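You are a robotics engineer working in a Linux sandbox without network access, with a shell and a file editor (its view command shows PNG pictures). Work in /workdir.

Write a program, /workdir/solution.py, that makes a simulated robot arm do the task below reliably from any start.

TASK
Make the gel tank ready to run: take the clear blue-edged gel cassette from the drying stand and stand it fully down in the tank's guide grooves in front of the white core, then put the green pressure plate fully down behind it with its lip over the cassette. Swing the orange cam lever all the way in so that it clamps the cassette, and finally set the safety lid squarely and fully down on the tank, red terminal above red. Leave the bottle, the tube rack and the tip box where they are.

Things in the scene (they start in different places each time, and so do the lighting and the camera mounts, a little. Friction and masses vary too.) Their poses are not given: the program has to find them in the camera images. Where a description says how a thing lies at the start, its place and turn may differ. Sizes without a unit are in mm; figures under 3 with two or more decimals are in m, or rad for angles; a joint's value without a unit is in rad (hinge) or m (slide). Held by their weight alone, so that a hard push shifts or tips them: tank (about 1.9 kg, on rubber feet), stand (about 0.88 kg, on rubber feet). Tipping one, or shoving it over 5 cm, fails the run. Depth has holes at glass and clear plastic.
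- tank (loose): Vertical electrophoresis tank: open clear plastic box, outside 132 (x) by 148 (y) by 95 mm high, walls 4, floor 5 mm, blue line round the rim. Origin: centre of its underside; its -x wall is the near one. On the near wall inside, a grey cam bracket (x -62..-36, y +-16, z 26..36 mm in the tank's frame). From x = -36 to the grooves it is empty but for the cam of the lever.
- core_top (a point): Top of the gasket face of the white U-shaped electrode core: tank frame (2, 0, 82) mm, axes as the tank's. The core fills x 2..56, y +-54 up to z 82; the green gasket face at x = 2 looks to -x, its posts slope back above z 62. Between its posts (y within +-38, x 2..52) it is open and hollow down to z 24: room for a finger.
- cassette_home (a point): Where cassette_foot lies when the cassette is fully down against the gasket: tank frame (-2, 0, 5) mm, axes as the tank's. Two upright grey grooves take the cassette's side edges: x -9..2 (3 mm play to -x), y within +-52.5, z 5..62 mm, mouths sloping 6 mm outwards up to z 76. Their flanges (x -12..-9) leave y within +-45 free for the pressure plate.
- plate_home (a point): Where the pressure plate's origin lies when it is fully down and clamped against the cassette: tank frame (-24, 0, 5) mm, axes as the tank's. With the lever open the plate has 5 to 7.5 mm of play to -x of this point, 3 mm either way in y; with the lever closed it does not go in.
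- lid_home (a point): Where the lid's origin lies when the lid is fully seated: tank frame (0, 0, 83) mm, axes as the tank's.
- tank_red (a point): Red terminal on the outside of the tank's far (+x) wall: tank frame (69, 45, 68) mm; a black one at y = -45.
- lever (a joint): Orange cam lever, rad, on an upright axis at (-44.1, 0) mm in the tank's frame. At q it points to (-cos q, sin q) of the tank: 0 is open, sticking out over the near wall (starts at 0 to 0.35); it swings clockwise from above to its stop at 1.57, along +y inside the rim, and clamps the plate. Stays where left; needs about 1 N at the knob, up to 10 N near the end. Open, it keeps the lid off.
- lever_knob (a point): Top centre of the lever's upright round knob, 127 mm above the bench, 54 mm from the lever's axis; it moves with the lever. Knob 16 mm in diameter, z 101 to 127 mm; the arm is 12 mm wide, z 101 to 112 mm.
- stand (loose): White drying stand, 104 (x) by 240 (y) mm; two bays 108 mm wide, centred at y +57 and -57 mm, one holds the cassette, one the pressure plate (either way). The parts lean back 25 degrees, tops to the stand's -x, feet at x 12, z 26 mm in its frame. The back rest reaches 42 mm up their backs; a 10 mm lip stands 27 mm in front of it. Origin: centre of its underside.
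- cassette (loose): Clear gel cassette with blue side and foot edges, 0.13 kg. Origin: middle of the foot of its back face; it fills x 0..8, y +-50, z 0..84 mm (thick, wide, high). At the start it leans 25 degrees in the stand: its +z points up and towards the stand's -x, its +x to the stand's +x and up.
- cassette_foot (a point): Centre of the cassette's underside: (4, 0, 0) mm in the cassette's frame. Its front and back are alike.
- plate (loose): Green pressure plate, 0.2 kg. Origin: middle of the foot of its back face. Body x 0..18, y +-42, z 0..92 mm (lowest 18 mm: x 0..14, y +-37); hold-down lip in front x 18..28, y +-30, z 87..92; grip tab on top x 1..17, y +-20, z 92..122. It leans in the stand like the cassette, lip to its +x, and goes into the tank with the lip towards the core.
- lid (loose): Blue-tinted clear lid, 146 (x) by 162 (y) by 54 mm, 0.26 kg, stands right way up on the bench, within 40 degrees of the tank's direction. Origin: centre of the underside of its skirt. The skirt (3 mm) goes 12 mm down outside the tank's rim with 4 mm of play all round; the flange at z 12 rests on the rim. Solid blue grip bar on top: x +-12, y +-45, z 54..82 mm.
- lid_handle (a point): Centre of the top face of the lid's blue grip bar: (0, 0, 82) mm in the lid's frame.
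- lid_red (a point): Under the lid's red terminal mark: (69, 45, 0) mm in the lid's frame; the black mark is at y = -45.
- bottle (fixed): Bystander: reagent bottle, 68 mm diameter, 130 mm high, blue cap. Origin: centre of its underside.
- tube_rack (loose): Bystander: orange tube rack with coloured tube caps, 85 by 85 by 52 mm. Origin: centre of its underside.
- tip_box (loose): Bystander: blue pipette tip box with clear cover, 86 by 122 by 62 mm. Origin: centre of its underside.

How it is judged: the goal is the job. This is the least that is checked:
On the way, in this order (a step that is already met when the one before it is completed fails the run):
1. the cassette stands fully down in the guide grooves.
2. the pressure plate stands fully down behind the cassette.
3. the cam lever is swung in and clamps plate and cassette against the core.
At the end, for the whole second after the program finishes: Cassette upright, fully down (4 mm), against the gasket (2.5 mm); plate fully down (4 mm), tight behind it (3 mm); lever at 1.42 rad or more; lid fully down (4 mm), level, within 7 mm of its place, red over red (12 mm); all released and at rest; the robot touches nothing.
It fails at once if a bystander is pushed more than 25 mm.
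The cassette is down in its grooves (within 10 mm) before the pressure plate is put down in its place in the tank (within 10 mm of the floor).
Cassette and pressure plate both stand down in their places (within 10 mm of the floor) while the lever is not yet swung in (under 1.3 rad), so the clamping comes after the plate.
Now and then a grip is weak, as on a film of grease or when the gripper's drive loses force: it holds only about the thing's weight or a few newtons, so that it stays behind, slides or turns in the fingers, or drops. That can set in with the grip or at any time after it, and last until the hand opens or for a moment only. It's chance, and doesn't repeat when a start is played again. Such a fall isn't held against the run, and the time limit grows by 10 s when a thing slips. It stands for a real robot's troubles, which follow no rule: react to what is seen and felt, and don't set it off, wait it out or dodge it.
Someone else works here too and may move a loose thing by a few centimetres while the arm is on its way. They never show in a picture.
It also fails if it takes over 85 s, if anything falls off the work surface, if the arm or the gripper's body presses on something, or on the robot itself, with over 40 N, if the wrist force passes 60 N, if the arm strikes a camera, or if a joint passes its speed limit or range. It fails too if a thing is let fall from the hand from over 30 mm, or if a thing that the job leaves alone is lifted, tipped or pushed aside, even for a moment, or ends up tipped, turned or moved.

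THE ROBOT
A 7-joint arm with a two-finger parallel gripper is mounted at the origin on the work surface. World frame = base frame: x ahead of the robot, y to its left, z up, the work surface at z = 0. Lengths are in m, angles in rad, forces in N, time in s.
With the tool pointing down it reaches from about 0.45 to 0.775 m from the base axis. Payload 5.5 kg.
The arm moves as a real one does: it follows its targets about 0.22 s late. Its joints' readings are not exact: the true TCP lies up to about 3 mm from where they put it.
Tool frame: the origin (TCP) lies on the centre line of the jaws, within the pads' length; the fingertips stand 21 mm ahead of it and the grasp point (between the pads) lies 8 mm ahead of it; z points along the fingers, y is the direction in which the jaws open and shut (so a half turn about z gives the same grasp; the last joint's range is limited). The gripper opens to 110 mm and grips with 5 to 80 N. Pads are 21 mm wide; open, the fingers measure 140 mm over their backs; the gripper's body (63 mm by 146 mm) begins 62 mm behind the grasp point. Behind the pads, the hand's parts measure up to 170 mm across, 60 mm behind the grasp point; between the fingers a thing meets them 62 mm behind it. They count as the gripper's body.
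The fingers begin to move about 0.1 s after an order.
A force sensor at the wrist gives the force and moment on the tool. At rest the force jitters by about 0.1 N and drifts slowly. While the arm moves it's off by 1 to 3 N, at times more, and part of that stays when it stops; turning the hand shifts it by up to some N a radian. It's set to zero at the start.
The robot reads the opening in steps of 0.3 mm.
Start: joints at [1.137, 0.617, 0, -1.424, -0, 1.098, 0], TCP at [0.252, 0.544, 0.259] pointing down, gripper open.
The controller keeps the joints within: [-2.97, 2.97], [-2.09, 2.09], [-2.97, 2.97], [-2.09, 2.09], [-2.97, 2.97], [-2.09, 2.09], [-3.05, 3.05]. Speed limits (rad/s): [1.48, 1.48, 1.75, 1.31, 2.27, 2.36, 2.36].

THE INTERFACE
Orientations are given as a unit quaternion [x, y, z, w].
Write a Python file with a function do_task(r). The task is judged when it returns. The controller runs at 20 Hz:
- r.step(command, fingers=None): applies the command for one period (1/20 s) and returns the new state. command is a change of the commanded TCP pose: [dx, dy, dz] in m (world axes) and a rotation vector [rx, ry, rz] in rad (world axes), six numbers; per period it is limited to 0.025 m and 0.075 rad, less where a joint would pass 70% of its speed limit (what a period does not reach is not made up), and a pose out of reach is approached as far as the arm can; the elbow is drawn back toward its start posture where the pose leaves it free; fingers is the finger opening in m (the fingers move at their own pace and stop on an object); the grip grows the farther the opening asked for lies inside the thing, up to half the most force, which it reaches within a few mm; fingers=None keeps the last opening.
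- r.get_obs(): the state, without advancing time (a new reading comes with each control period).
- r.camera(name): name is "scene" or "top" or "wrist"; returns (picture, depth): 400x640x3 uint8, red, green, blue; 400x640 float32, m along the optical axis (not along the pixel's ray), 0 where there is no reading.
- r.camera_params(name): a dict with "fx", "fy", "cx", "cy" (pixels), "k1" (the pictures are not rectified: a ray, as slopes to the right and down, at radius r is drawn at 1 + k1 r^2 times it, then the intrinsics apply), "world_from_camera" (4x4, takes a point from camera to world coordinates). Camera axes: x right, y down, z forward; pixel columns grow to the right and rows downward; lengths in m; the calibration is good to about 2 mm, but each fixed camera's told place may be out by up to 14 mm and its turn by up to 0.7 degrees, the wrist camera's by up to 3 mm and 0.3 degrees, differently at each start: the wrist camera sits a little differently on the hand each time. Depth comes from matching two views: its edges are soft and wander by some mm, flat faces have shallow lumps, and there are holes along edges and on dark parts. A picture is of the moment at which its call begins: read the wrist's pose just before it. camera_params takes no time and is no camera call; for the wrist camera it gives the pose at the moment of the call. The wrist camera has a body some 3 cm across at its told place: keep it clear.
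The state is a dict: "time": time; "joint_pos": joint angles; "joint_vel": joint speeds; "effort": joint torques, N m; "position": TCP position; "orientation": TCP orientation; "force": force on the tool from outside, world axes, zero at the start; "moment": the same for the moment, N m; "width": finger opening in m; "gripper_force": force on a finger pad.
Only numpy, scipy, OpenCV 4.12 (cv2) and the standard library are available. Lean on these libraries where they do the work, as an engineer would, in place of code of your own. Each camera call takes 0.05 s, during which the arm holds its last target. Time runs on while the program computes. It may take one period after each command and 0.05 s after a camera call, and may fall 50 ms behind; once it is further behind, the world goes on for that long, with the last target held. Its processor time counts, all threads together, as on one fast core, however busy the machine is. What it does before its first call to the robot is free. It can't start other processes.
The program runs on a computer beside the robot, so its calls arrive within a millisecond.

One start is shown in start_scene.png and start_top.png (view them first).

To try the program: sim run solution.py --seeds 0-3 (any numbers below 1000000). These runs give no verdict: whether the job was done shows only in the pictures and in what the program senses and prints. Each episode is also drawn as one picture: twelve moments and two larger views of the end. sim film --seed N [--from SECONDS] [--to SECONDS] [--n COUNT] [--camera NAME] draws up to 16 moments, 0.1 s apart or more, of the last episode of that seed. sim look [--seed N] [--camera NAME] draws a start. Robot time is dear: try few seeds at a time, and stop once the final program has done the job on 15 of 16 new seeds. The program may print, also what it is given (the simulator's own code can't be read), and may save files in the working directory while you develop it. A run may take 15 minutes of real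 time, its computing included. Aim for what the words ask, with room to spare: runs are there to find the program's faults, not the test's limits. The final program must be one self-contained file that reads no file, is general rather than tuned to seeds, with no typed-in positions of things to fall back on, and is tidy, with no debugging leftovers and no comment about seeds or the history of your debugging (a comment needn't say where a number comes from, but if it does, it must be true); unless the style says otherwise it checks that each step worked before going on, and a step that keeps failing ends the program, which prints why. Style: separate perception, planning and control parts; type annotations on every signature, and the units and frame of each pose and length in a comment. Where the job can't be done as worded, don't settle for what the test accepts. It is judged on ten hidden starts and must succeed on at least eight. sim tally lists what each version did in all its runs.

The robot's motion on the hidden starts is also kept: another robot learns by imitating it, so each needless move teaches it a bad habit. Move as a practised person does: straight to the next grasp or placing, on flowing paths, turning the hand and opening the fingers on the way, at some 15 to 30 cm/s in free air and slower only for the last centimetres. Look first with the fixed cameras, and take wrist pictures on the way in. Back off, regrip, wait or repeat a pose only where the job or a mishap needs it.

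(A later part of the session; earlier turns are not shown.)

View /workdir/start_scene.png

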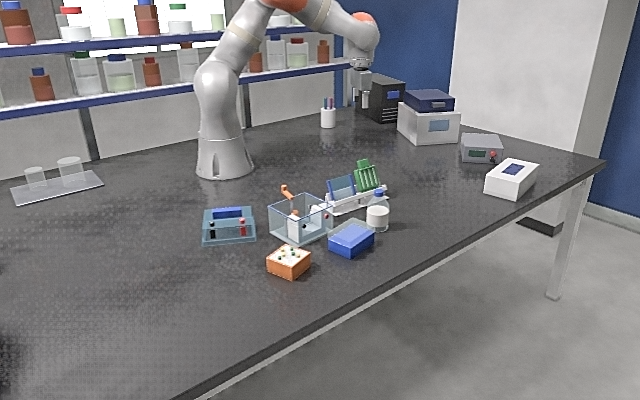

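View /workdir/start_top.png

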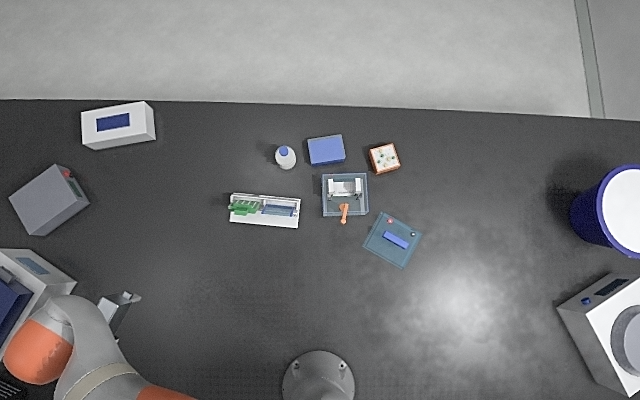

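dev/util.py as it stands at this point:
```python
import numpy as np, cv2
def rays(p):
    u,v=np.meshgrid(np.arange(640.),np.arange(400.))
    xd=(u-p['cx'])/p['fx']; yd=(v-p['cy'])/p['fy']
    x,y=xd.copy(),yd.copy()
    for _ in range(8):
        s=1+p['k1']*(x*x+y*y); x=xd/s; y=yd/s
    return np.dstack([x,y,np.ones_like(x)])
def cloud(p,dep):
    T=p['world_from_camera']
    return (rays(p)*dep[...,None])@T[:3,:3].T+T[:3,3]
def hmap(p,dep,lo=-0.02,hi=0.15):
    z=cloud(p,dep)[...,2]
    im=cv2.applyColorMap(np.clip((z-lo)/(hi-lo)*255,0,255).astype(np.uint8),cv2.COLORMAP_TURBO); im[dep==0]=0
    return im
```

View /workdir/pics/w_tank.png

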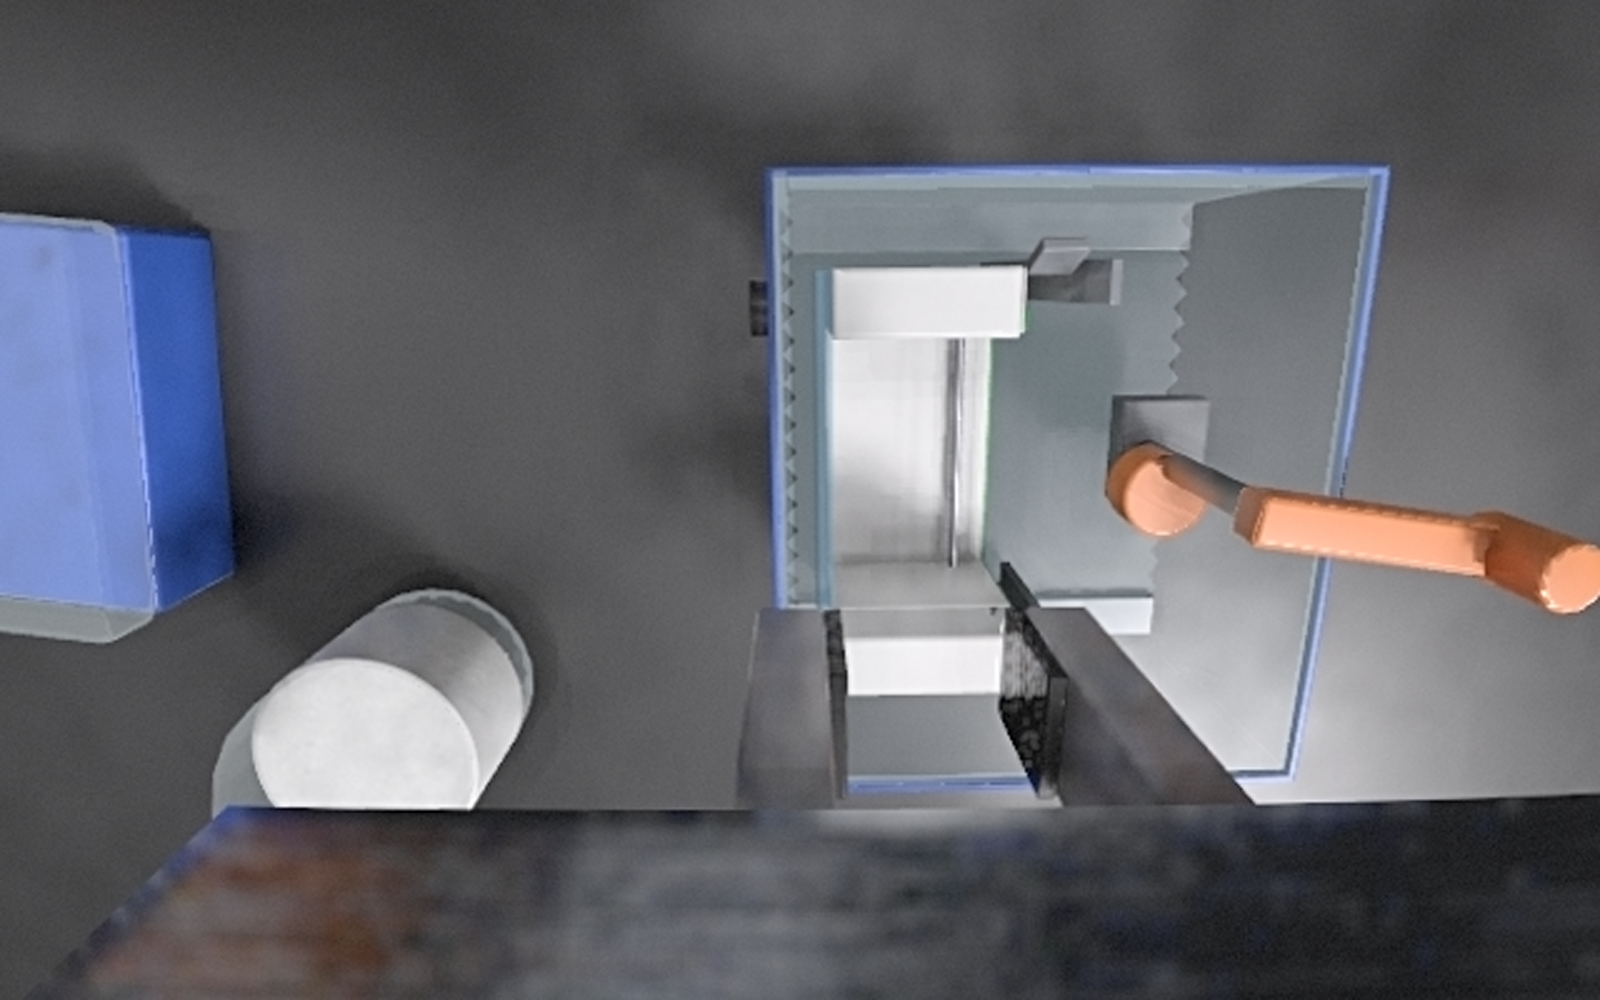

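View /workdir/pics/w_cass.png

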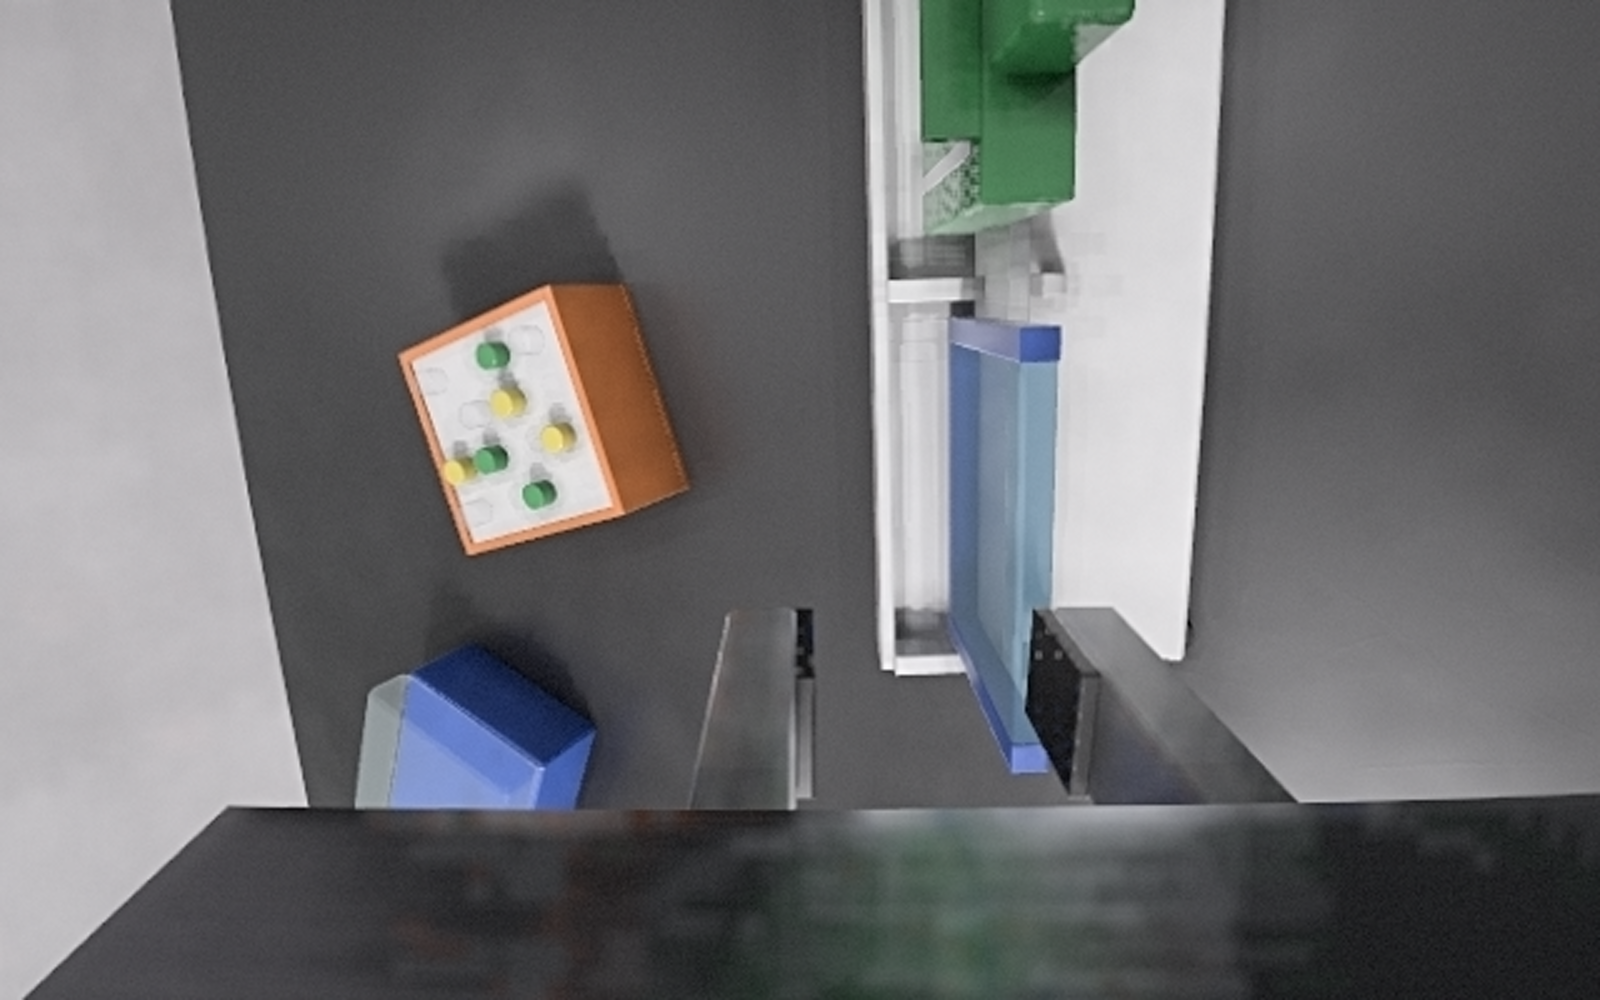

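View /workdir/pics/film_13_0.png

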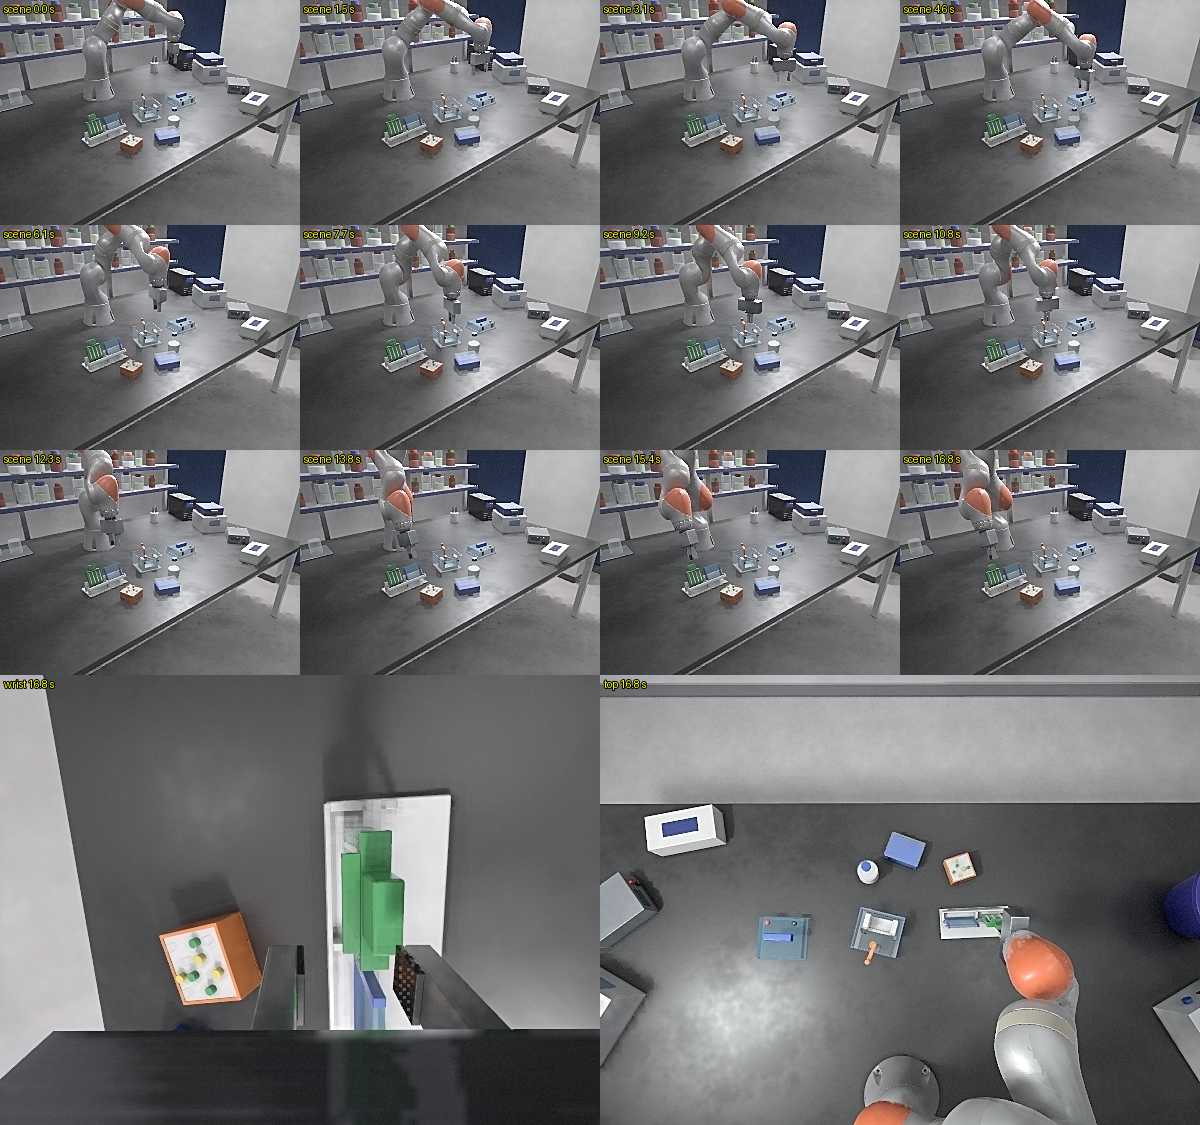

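```bash
cd /workdir; cat > dev/v3.py <<'E'
import pickle,cv2,numpy as np
from util import *
from scipy.spatial.transform import Rotation as R
np.set_printoptions(precision=4,suppress=True,linewidth=160)
shots,log=pickle.load(open('data/probe1.pkl','rb'))
t=np.array([l[0]['time'] for l in log]); P=np.array([l[0]['position'] for l in log]); C=np.array([l[1] for l in log])
print(np.diff(t)[:60])
n=50
dC=np.diff(C[:n],axis=0); dP=np.diff(P[:n],axis=0)
K=10
A=np.vstack([np.stack([np.r_[np.zeros(k),dC[:len(dC)-k,a]] for k in range(K)],1) for a in range(3)]); b=np.concatenate([dP[:,a] for a in range(3)])
print('fir',np.linalg.lstsq(A,b,rcond=1e-4)[0])
for i in range(30,52): print(t[i],(C[i]-P[i])*1000,log[i][0]['force'],log[i][0]['moment'])
for tag,o,p,im,dep in shots:
    W=cloud(p,dep); m=(dep>0)&(abs(W[...,2])<0.005)
    c0=p['world_from_camera'][:2,3]
    A=np.c_[W[m][:,:2]-c0,np.ones(m.sum())]; c=np.linalg.lstsq(A,W[m][:,2],rcond=None)[0]; print(tag,'plane',c,np.std(A@c-W[m][:,2]))
    M=R.from_quat(o['orientation']).as_matrix(); L=(W-o['position'])@M
    h=(dep>0)&(L[...,2]<0.025)&(L[...,2]>-0.02)&(abs(L[...,0])<0.02)
    q=L[h]; 
    for s in (1,-1):
        k=q[q[:,1]*s>0]; print('   finger',o['width']/2,np.percentile(k,[2,50,98],axis=0).T.ravel()*1000)
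E
python3 dev/v3.py
```

```text
[0.05 0.05 0.05 0.05 0.05 0.05 0.05 0.05 0.05 0.05 0.05 0.05 0.05 0.05 0.05 0.05 0.05 0.05 0.05 0.05 0.05 0.05 0.05 0.05 0.05 0.05 0.05 0.05 0.05 0.05 0.05
 0.05 0.05 0.05 0.05 0.05 0.05 0.05 0.05 0.05 0.05 0.05 0.05 0.05 0.05 0.05 0.05 0.05 0.05 0.05 0.05 0.05 0.1  0.05 0.05 0.05 0.05 0.05 0.05 0.05]
fir [ 0.0342  0.052   0.1979  0.1726  0.1619  0.1182  0.0794  0.044  -0.0416  0.1809]
1.55 [ 39.8716 -25.7262  -5.2036] [ 1.0099 -0.4744  0.0576] [-0.044  -0.0467  0.0053]
1.6 [ 38.0813 -24.5736  -4.9836] [ 1.139  -0.2625  0.0109] [-0.034  -0.0463 -0.0023]
1.65 [ 36.072  -23.2751  -4.7312] [ 1.3758 -0.4225  0.5352] [-0.0402 -0.048   0.0086]
1.7 [ 33.8392 -21.8334  -4.4509] [ 1.3032 -1.198  -0.2621] [-0.0604 -0.0622  0.0023]
1.75 [ 31.386  -20.2428  -4.1352] [ 1.4402 -0.7225 -0.4751] [-0.0407 -0.0462  0.0045]
1.8 [ 28.7105 -18.5106  -3.7909] [ 0.9613 -1.0579 -0.3272] [-0.0502 -0.0579  0.0064]
1.85 [ 25.8126 -16.6361  -3.4135] [ 1.9168 -1.3647 -0.4631] [-0.0675 -0.0668  0.0065]
1.9 [ 22.6952 -14.6175  -3.0018] [ 1.7955 -1.5406 -0.1482] [-0.0635 -0.071  -0.0048]
1.95 [ 19.3496 -12.4547  -2.5608] [ 2.3146 -1.4849 -0.3516] [-0.072  -0.0702  0.0009]
2.0 [ 15.7838 -10.1589  -2.0889] [ 1.5318 -1.8295  0.0661] [-0.0659 -0.0579 -0.0018]
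2.05 [11.9933 -7.7243 -1.5827] [ 2.1592 -1.7332 -0.2259] [-0.0609 -0.0891  0.0003]
2.1 [ 8.536  -5.5108 -1.1092] [ 1.4356 -1.7     0.1095] [-0.0642 -0.0627  0.0114]
2.15 [ 5.8816 -3.7818 -0.7578] [ 1.2929 -1.3686 -0.5143] [-0.0755 -0.0858  0.0005]
2.2 [ 3.9889 -2.5496 -0.5019] [ 0.8574 -1.6564 -0.1045] [-0.0582 -0.0611  0.0077]
2.25 [ 2.6802 -1.7034 -0.3257] [ 1.056  -1.3908  0.0101] [-0.0605 -0.0507 -0.0042]
2.3 [ 1.7906 -1.1309 -0.2063] [ 0.839  -1.0722 -0.0209] [-0.0481 -0.0374  0.0279]
2.35 [ 1.1867 -0.7458 -0.1268] [ 1.0006 -1.5115 -0.0548] [-0.0569 -0.0487  0.0092]
2.4 [ 0.7704 -0.4943 -0.0742] [ 0.8562 -1.1547 -0.2438] [-0.0472 -0.0333  0.0209]
2.45 [ 0.5189 -0.3149 -0.04  ] [ 0.7132 -1.0842 -0.2425] [-0.0481 -0.0274  0.017 ]
2.5 [ 0.3448 -0.2017 -0.0182] [ 0.6961 -1.3604  0.0442] [-0.0377 -0.0285  0.0042]
2.55 [ 0.229  -0.1274 -0.0035] [ 0.8054 -1.3987 -0.3945] [-0.0381 -0.0293  0.0264]
2.6 [ 0.1536 -0.0799  0.0066] [ 0.7744 -1.227  -0.0851] [-0.041 -0.03   0.009]
lid_hi plane [-0.0004 -0.0014 -0.0036] 0.0007737150409635542
   finger 0.0552475 [-10.7274  -7.9313   9.6719  55.2836  58.7937  72.3013 -19.3043  -4.2792  20.2493]
   finger 0.0552475 [-10.6951  -4.6469  10.2091 -72.7269 -57.2028 -53.7122 -19.1513  -3.5532  19.7756]
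lid plane [ 0.0018 -0.0036 -0.0032] 0.0007246817686392985
   finger 0.029991499999999997 [-10.7135  -9.5702   9.4437  30.1505  35.1737  46.3641 -19.1508  -4.3688  19.3096]
   finger 0.029991499999999997 [-10.8054  -6.282   10.0938 -44.5194 -32.1518 -28.4678 -19.36    -3.7236  19.6888]
tank_hi_mov plane [ 0.0007 -0.0042 -0.0031] 0.0008239864653492964
   finger 0.0199465 [-10.4179  -9.5086   9.2835  20.7926  26.8558  35.8724 -19.284   -4.4052  18.7872]
   finger 0.0199465 [-10.7848  -7.1365  10.0518 -35.1574 -22.1406 -18.8453 -19.4159  -4.0365  20.0221]
tank_hi plane [ 0.0002 -0.0035 -0.003 ] 0.0009517634180785206
   finger 0.0199465 [-10.4763  -9.6751   9.313   20.6543  26.8701  35.7445 -19.2819  -4.2832  20.0023]
   finger 0.0199465 [-10.6834  -7.817    9.9555 -34.6855 -22.2455 -18.8568 -19.2997  -4.1667  19.6626]
tank plane [ 0.0001 -0.0028 -0.003 ] 0.0009556019116116835
   finger 0.0150675 [-10.5417  -9.7129   6.9197  15.5709  22.3619  31.2406 -19.3102  -4.0951  19.882 ]
   finger 0.0150675 [-10.6928  -8.5194   9.9195 -27.8018 -17.2471 -13.7275 -19.4011  -3.9474  19.7799]
lever plane [-0.001  -0.0007 -0.0029] 0.0012852762901630187
   finger 0.000287 [-10.6956  -9.7722   5.9358   0.3841   9.4861  15.9318 -19.3392  -2.9919  18.6803]
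   finger 0.000287 [-10.9314  -9.7676   4.9488 -14.2987  -5.2985  -0.3745 -19.4811  -5.8808  19.1193]
stand_hi_mov plane [-0.0005 -0.0012 -0.003 ] 0.001295739664339269
   finger 0.0199465 [-10.5575  -9.7178   8.6533  20.5051  26.7564  35.7425 -19.243   -4.2512  19.5226]
   finger 0.0199465 [-10.6815  -7.2782  10.1861 -38.1677 -22.272  -18.9739 -19.4175  -4.0905  20.0454]
stand_hi plane [-0.0014 -0.0013 -0.0029] 0.0015372960698279976
   finger 0.0199465 [-10.3985  -9.5437   9.09    20.8031  26.9925  36.2906 -19.1     -4.3997  19.2228]
   finger 0.0199465 [-10.7967  -7.3363  10.4207 -36.4823 -22.2813 -18.8382 -19.2407  -4.2078  19.9115]
cass plane [-0.0021 -0.0015 -0.0019] 0.0021110903011892787
   finger 0.0199465 [-10.4692  -9.6145   9.0295  20.8367  26.9547  35.955  -19.2433  -4.3854  19.287 ]
   finger 0.0199465 [-10.7329  -7.4501  10.1384 -37.0389 -22.3477 -18.7377 -19.337   -4.0751  19.8807]
plate plane [-0.001   0.0019 -0.0027] 0.0016189649313251581
   finger 0.0199465 [-10.4315  -9.5769   9.5229  20.8173  27.1385  36.1754 -19.0785  -4.3436  19.3858]
   finger 0.0199465 [-10.756   -7.5506   9.8058 -36.5354 -22.2524 -18.8955 -19.2453  -3.967   19.5791]
```

```bash
cd /workdir; cat > dev/v4.py <<'E'
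import pickle,cv2,numpy as np,glob
from util import *
from scipy.spatial.transform import Rotation as R
np.set_printoptions(precision=2,suppress=True,linewidth=160)
def scat(P,C,ax,lo,hi,s=6):
    im=np.full((int((hi[1]-lo[1])*s),int((hi[0]-lo[0])*s),3),40,np.uint8)
    for g in range(int(lo[0]//10+1)*10,int(hi[0]),10): cv2.line(im,(int((g-lo[0])*s),0),(int((g-lo[0])*s),2000),(90,90,90) if g else (0,0,200))
    for g in range(int(lo[1]//10+1)*10,int(hi[1]),10): cv2.line(im,(0,int((hi[1]-g)*s)),(2000,int((hi[1]-g)*s)),(90,90,90) if g else (0,0,200))
    for p,c in zip(P,C): cv2.circle(im,(int((p[ax[0]]-lo[0])*s),int((hi[1]-p[ax[1]])*s)),1,[int(x) for x in c[::-1]],-1)
    return im
if __name__=='__main__':
  for i,f in enumerate(sorted(glob.glob('data/start_*'))):
    d=pickle.load(open(f,'rb')); o=d['obs']; p,im,dep=d['wrist']
    W=cloud(p,dep); M=R.from_quat(o['orientation']).as_matrix(); L=(W-o['position'])@M*1000
    h=(dep>0)&(L[...,2]<30); q=L[h]
    side=q[(q[:,2]>-15)&(q[:,2]<12)&(abs(q[:,1])>60)&(abs(q[:,1])<67)]
    pad=q[(q[:,2]>0)&(q[:,2]<15)&(abs(q[:,0])<5)&(abs(q[:,1])<62)]
    a,b=np.median(pad[pad[:,1]>0,1]),np.median(pad[pad[:,1]<0,1])
    tip=q[(abs(q[:,1])>59)&(abs(q[:,1])<67)]
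    body=q[(q[:,2]<-56)&(q[:,2]>-70)&(abs(q[:,1])<30)]
    m=(dep>0)&(abs(W[...,2])<0.008)
    print(i,'side %.2f y %.2f w %.2f n %d tip %.2f body x %.2f  bench %.2f'%(np.median(side[:,0]),(a+b)/2,a-b,len(pad),np.percentile(tip[:,2],99),np.median(body[:,0]),np.median(W[m][:,2])*1000))
    if i==0:
        C=np.full((h.sum(),3),255)
        cv2.imwrite('pics/a.png',np.hstack([scat(q,C,(1,2),(-90,-90),(90,30)),scat(q,C,(0,2),(-50,-90),(30,30))]))
E
python3 dev/v4.py
```

View /workdir/pics/a.png

```text
0 side -10.13 y 0.69 w 110.22 n 682 tip 17.97 body x -23.66  bench -3.56
1 side -12.06 y 1.43 w 109.90 n 593 tip 17.85 body x -25.52  bench -2.44
2 side -12.96 y 1.70 w 108.85 n 658 tip 19.39 body x -26.33  bench -3.24
3 side -9.32 y 1.12 w 110.20 n 622 tip 19.52 body x -22.82  bench -5.70
4 side -9.98 y 3.47 w 110.00 n 670 tip 20.22 body x -24.10  bench -4.56
5 side -11.55 y 0.51 w 110.45 n 665 tip 16.94 body x -25.13  bench -3.03
6 side -11.73 y 2.51 w 109.43 n 603 tip 17.43 body x -25.60  bench -1.84
7 side -13.95 y 0.71 w 109.96 n 695 tip 19.55 body x -27.32  bench -4.86
8 side -10.74 y 2.74 w 110.14 n 641 tip 18.89 body x -24.52  bench -3.06
9 side -9.88 y 3.56 w 109.53 n 574 tip 21.66 body x -23.81  bench -3.27
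10 side -12.03 y 0.51 w 109.68 n 694 tip 18.09 body x -25.05  bench -2.61
11 side -9.38 y 0.83 w 109.89 n 666 tip 19.32 body x -22.92  bench -4.97
```

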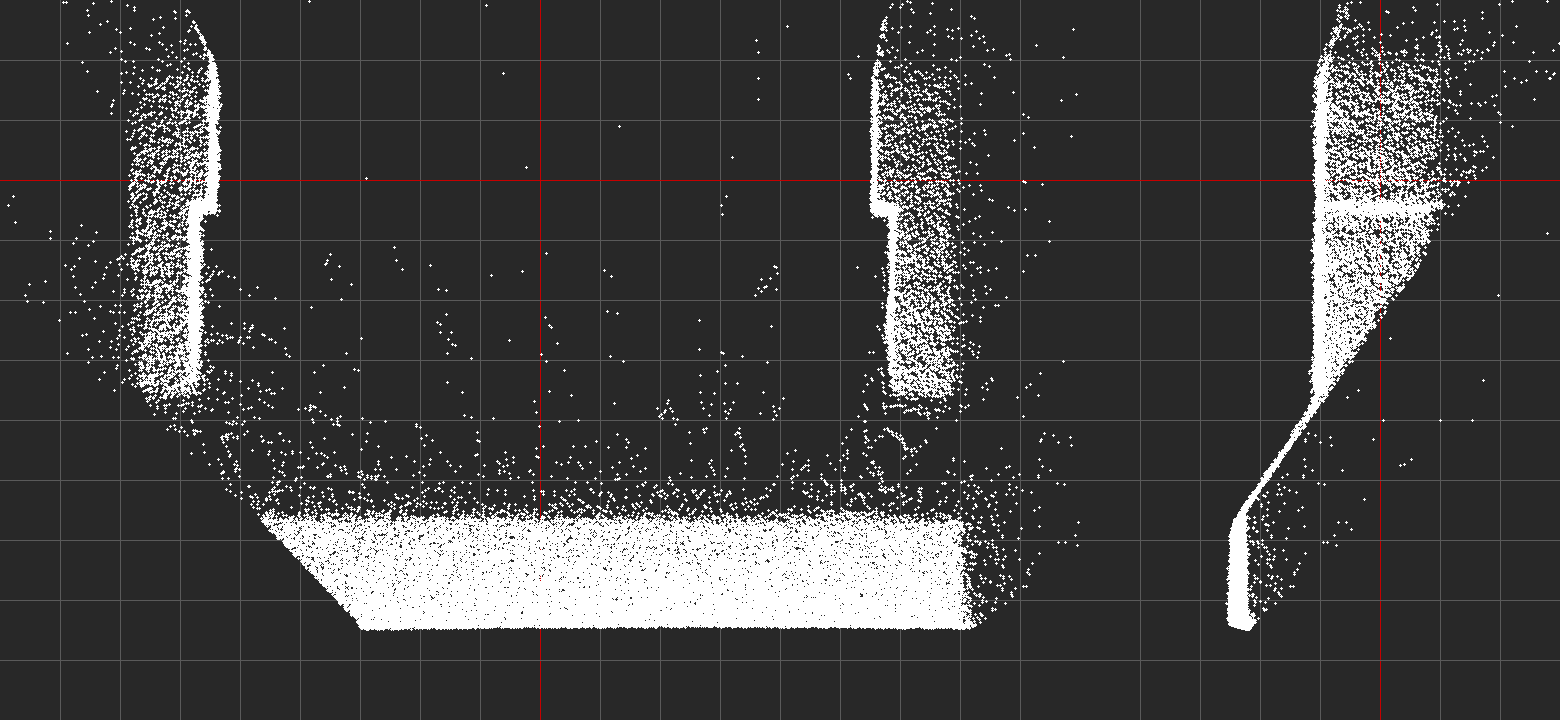

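```bash
cd /workdir; cat > dev/v5.py <<'E'
import pickle,cv2,numpy as np
from util import *
from v4 import scat
from scipy.optimize import least_squares
from scipy.spatial.transform import Rotation as R
shots,log=pickle.load(open('data/probe1.pkl','rb'))
S={s[0]:s for s in shots}
def pts(tag):
    _,o,p,im,dep=S[tag]; W=cloud(p,dep); m=(dep>0)&(abs(W[...,2])<0.006); W[...,2]-=np.median(W[m][:,2])
    M=R.from_quat(o['orientation']).as_matrix(); L=(W-o['position'])@M
    ok=(dep>0)&(L[...,2]>0.028); return W[ok],im[ok].astype(int)
def loc(P,q): return (P-[q[0],q[1],0])@R.from_euler('z',q[2]).as_matrix()
P,C=pts('tank'); b=(C[:,2]-C[:,1]>30)&(abs(P[:,2]-0.094)<0.005)
def res(q):
    L=loc(P[b],q); return np.maximum(abs(L[:,0])-q[3],abs(L[:,1])-q[4])
q=least_squares(res,[0.56,0.07,-0.25,.065,.073],loss='cauchy',f_scale=0.002).x; print(q,np.median(P[b,2]))
L=loc(P,q)*1000; m=(abs(L[:,1])<80)&(L[:,0]>-115)&(L[:,0]<80)&(L[:,2]>8)
A=np.hstack([scat(L[m],C[m],(0,1),(-115,-80),(80,80),4),scat(L[m],C[m],(0,2),(-115,-20),(80,140),4)])
out=[A]
P=[];C=[]
for t in ['stand_hi','cass','plate']:
    a,c=pts(t); P.append(a);C.append(c)
P=np.vstack(P);C=np.vstack(C); m=(C.min(1)>170)&(P[:,2]>0.003)&(P[:,2]<0.07)&(abs(P[:,0]-0.58)<0.09)&(abs(P[:,1]+0.27)<0.16)
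rc=cv2.minAreaRect((P[m,:2]*1000).astype(np.float32)); print(rc)
ang=(rc[2]+45)%90-45
L=loc(P,[rc[0][0]/1000,rc[0][1]/1000,np.radians(ang)])*1000; m=(abs(L[:,1])<130)&(abs(L[:,0])<70)&(L[:,2]>2)
out.append(np.hstack([scat(L[m],C[m],(1,0),(-130,-80),(130,80),4),scat(L[m],C[m],(0,2),(-65,-10),(65,150),4)]))
cv2.imwrite('pics/a.png',np.vstack(out))
E
python3 dev/v5.py
```

View /workdir/pics/a.png

```text
[ 0.52  0.07 -0.24  0.07  0.07] 0.09392044886140755
((557.69970703125, -247.6105499267578), (104.74417877197266, 253.33123779296875), 2.651703357696533)
```

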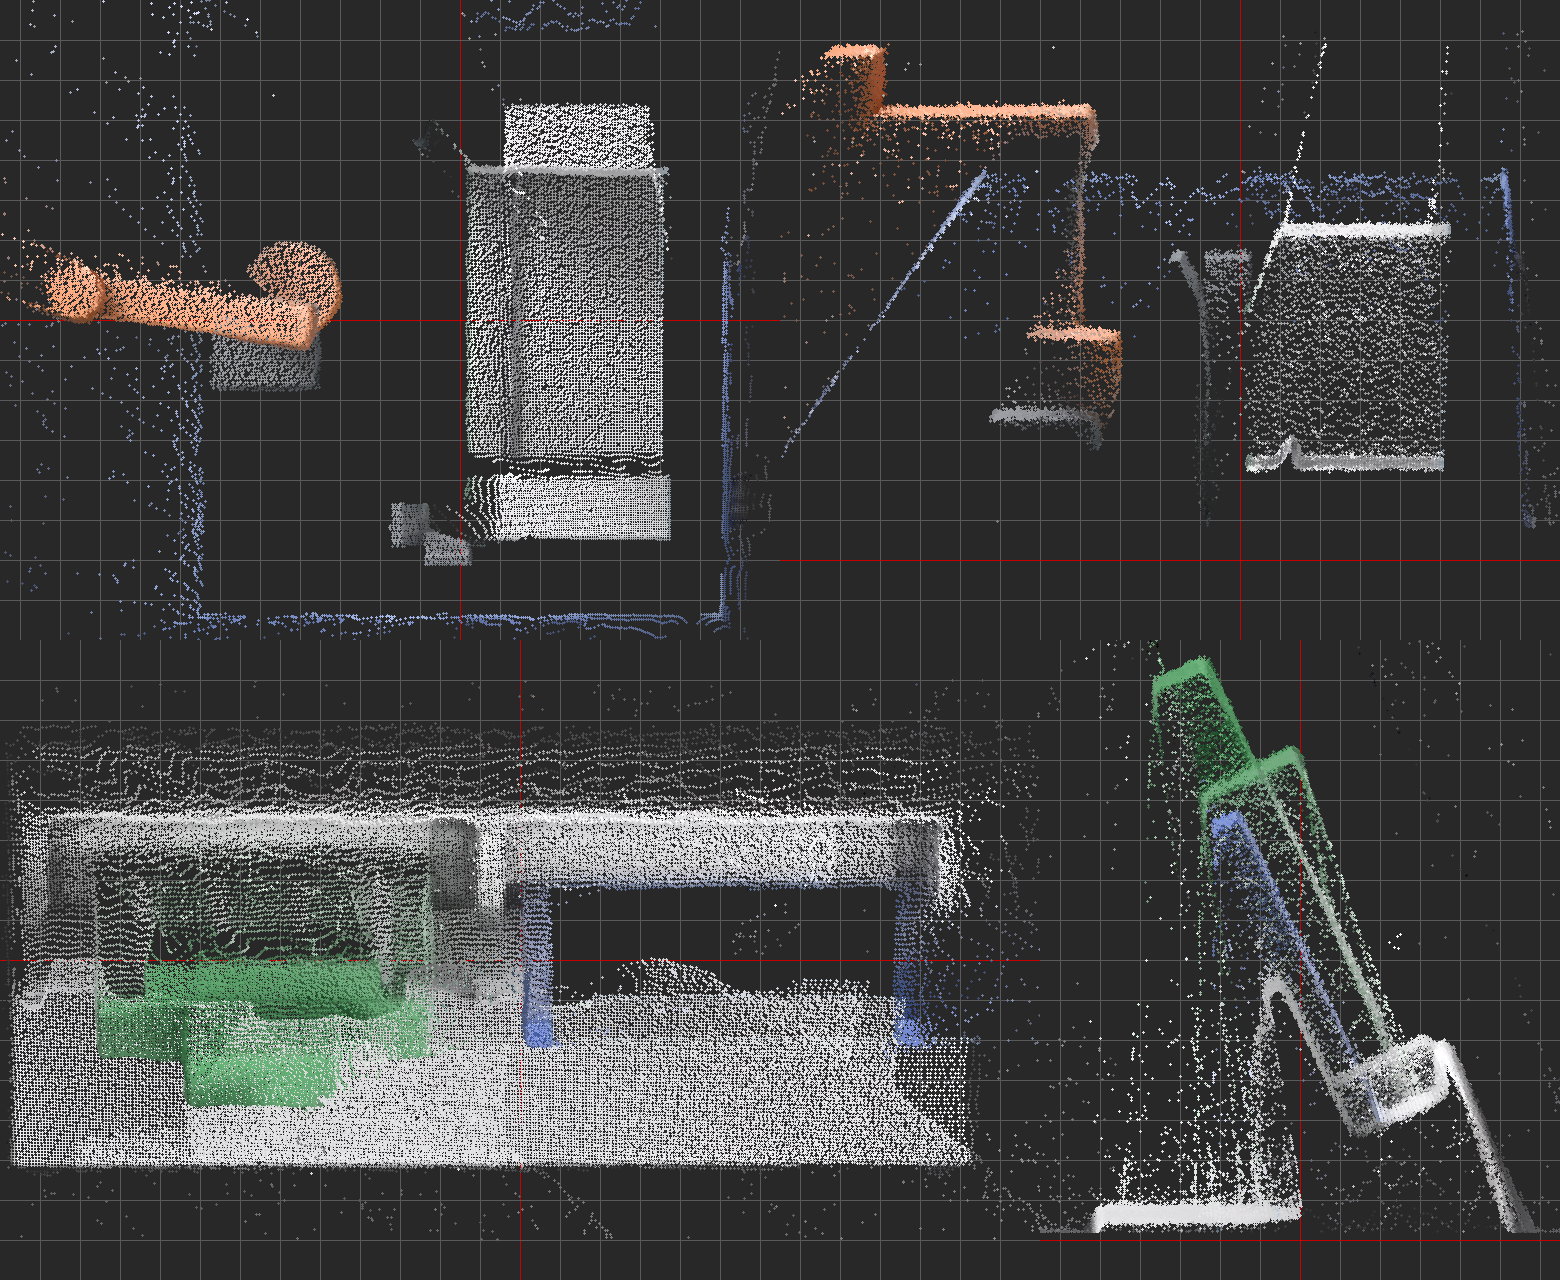

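```bash
cd /workdir; cat > dev/v6.py <<'E'
import pickle,cv2,numpy as np
shots,log=pickle.load(open('data/probe1.pkl','rb'))
S={s[0]:s for s in shots}
rows=[]
for t in ['lid','tank','lever','cass','plate']:
    im=S[t][3]; r,g,b=[im[...,i].astype(np.float32) for i in range(3)]
    v=np.minimum(b-g,b+r-2*g); gr=g-np.maximum(r,b)
    f=lambda x,s:cv2.applyColorMap(np.clip((x+10)*s,0,255).astype(np.uint8),cv2.COLORMAP_TURBO)
    rows.append(np.hstack([im[:340,:,::-1],f(v,4)[:340],f(gr,4)[:340]]))
cv2.imwrite('pics/a.png',np.vstack(rows))
E
python3 dev/v6.py
```

View /workdir/pics/a.png

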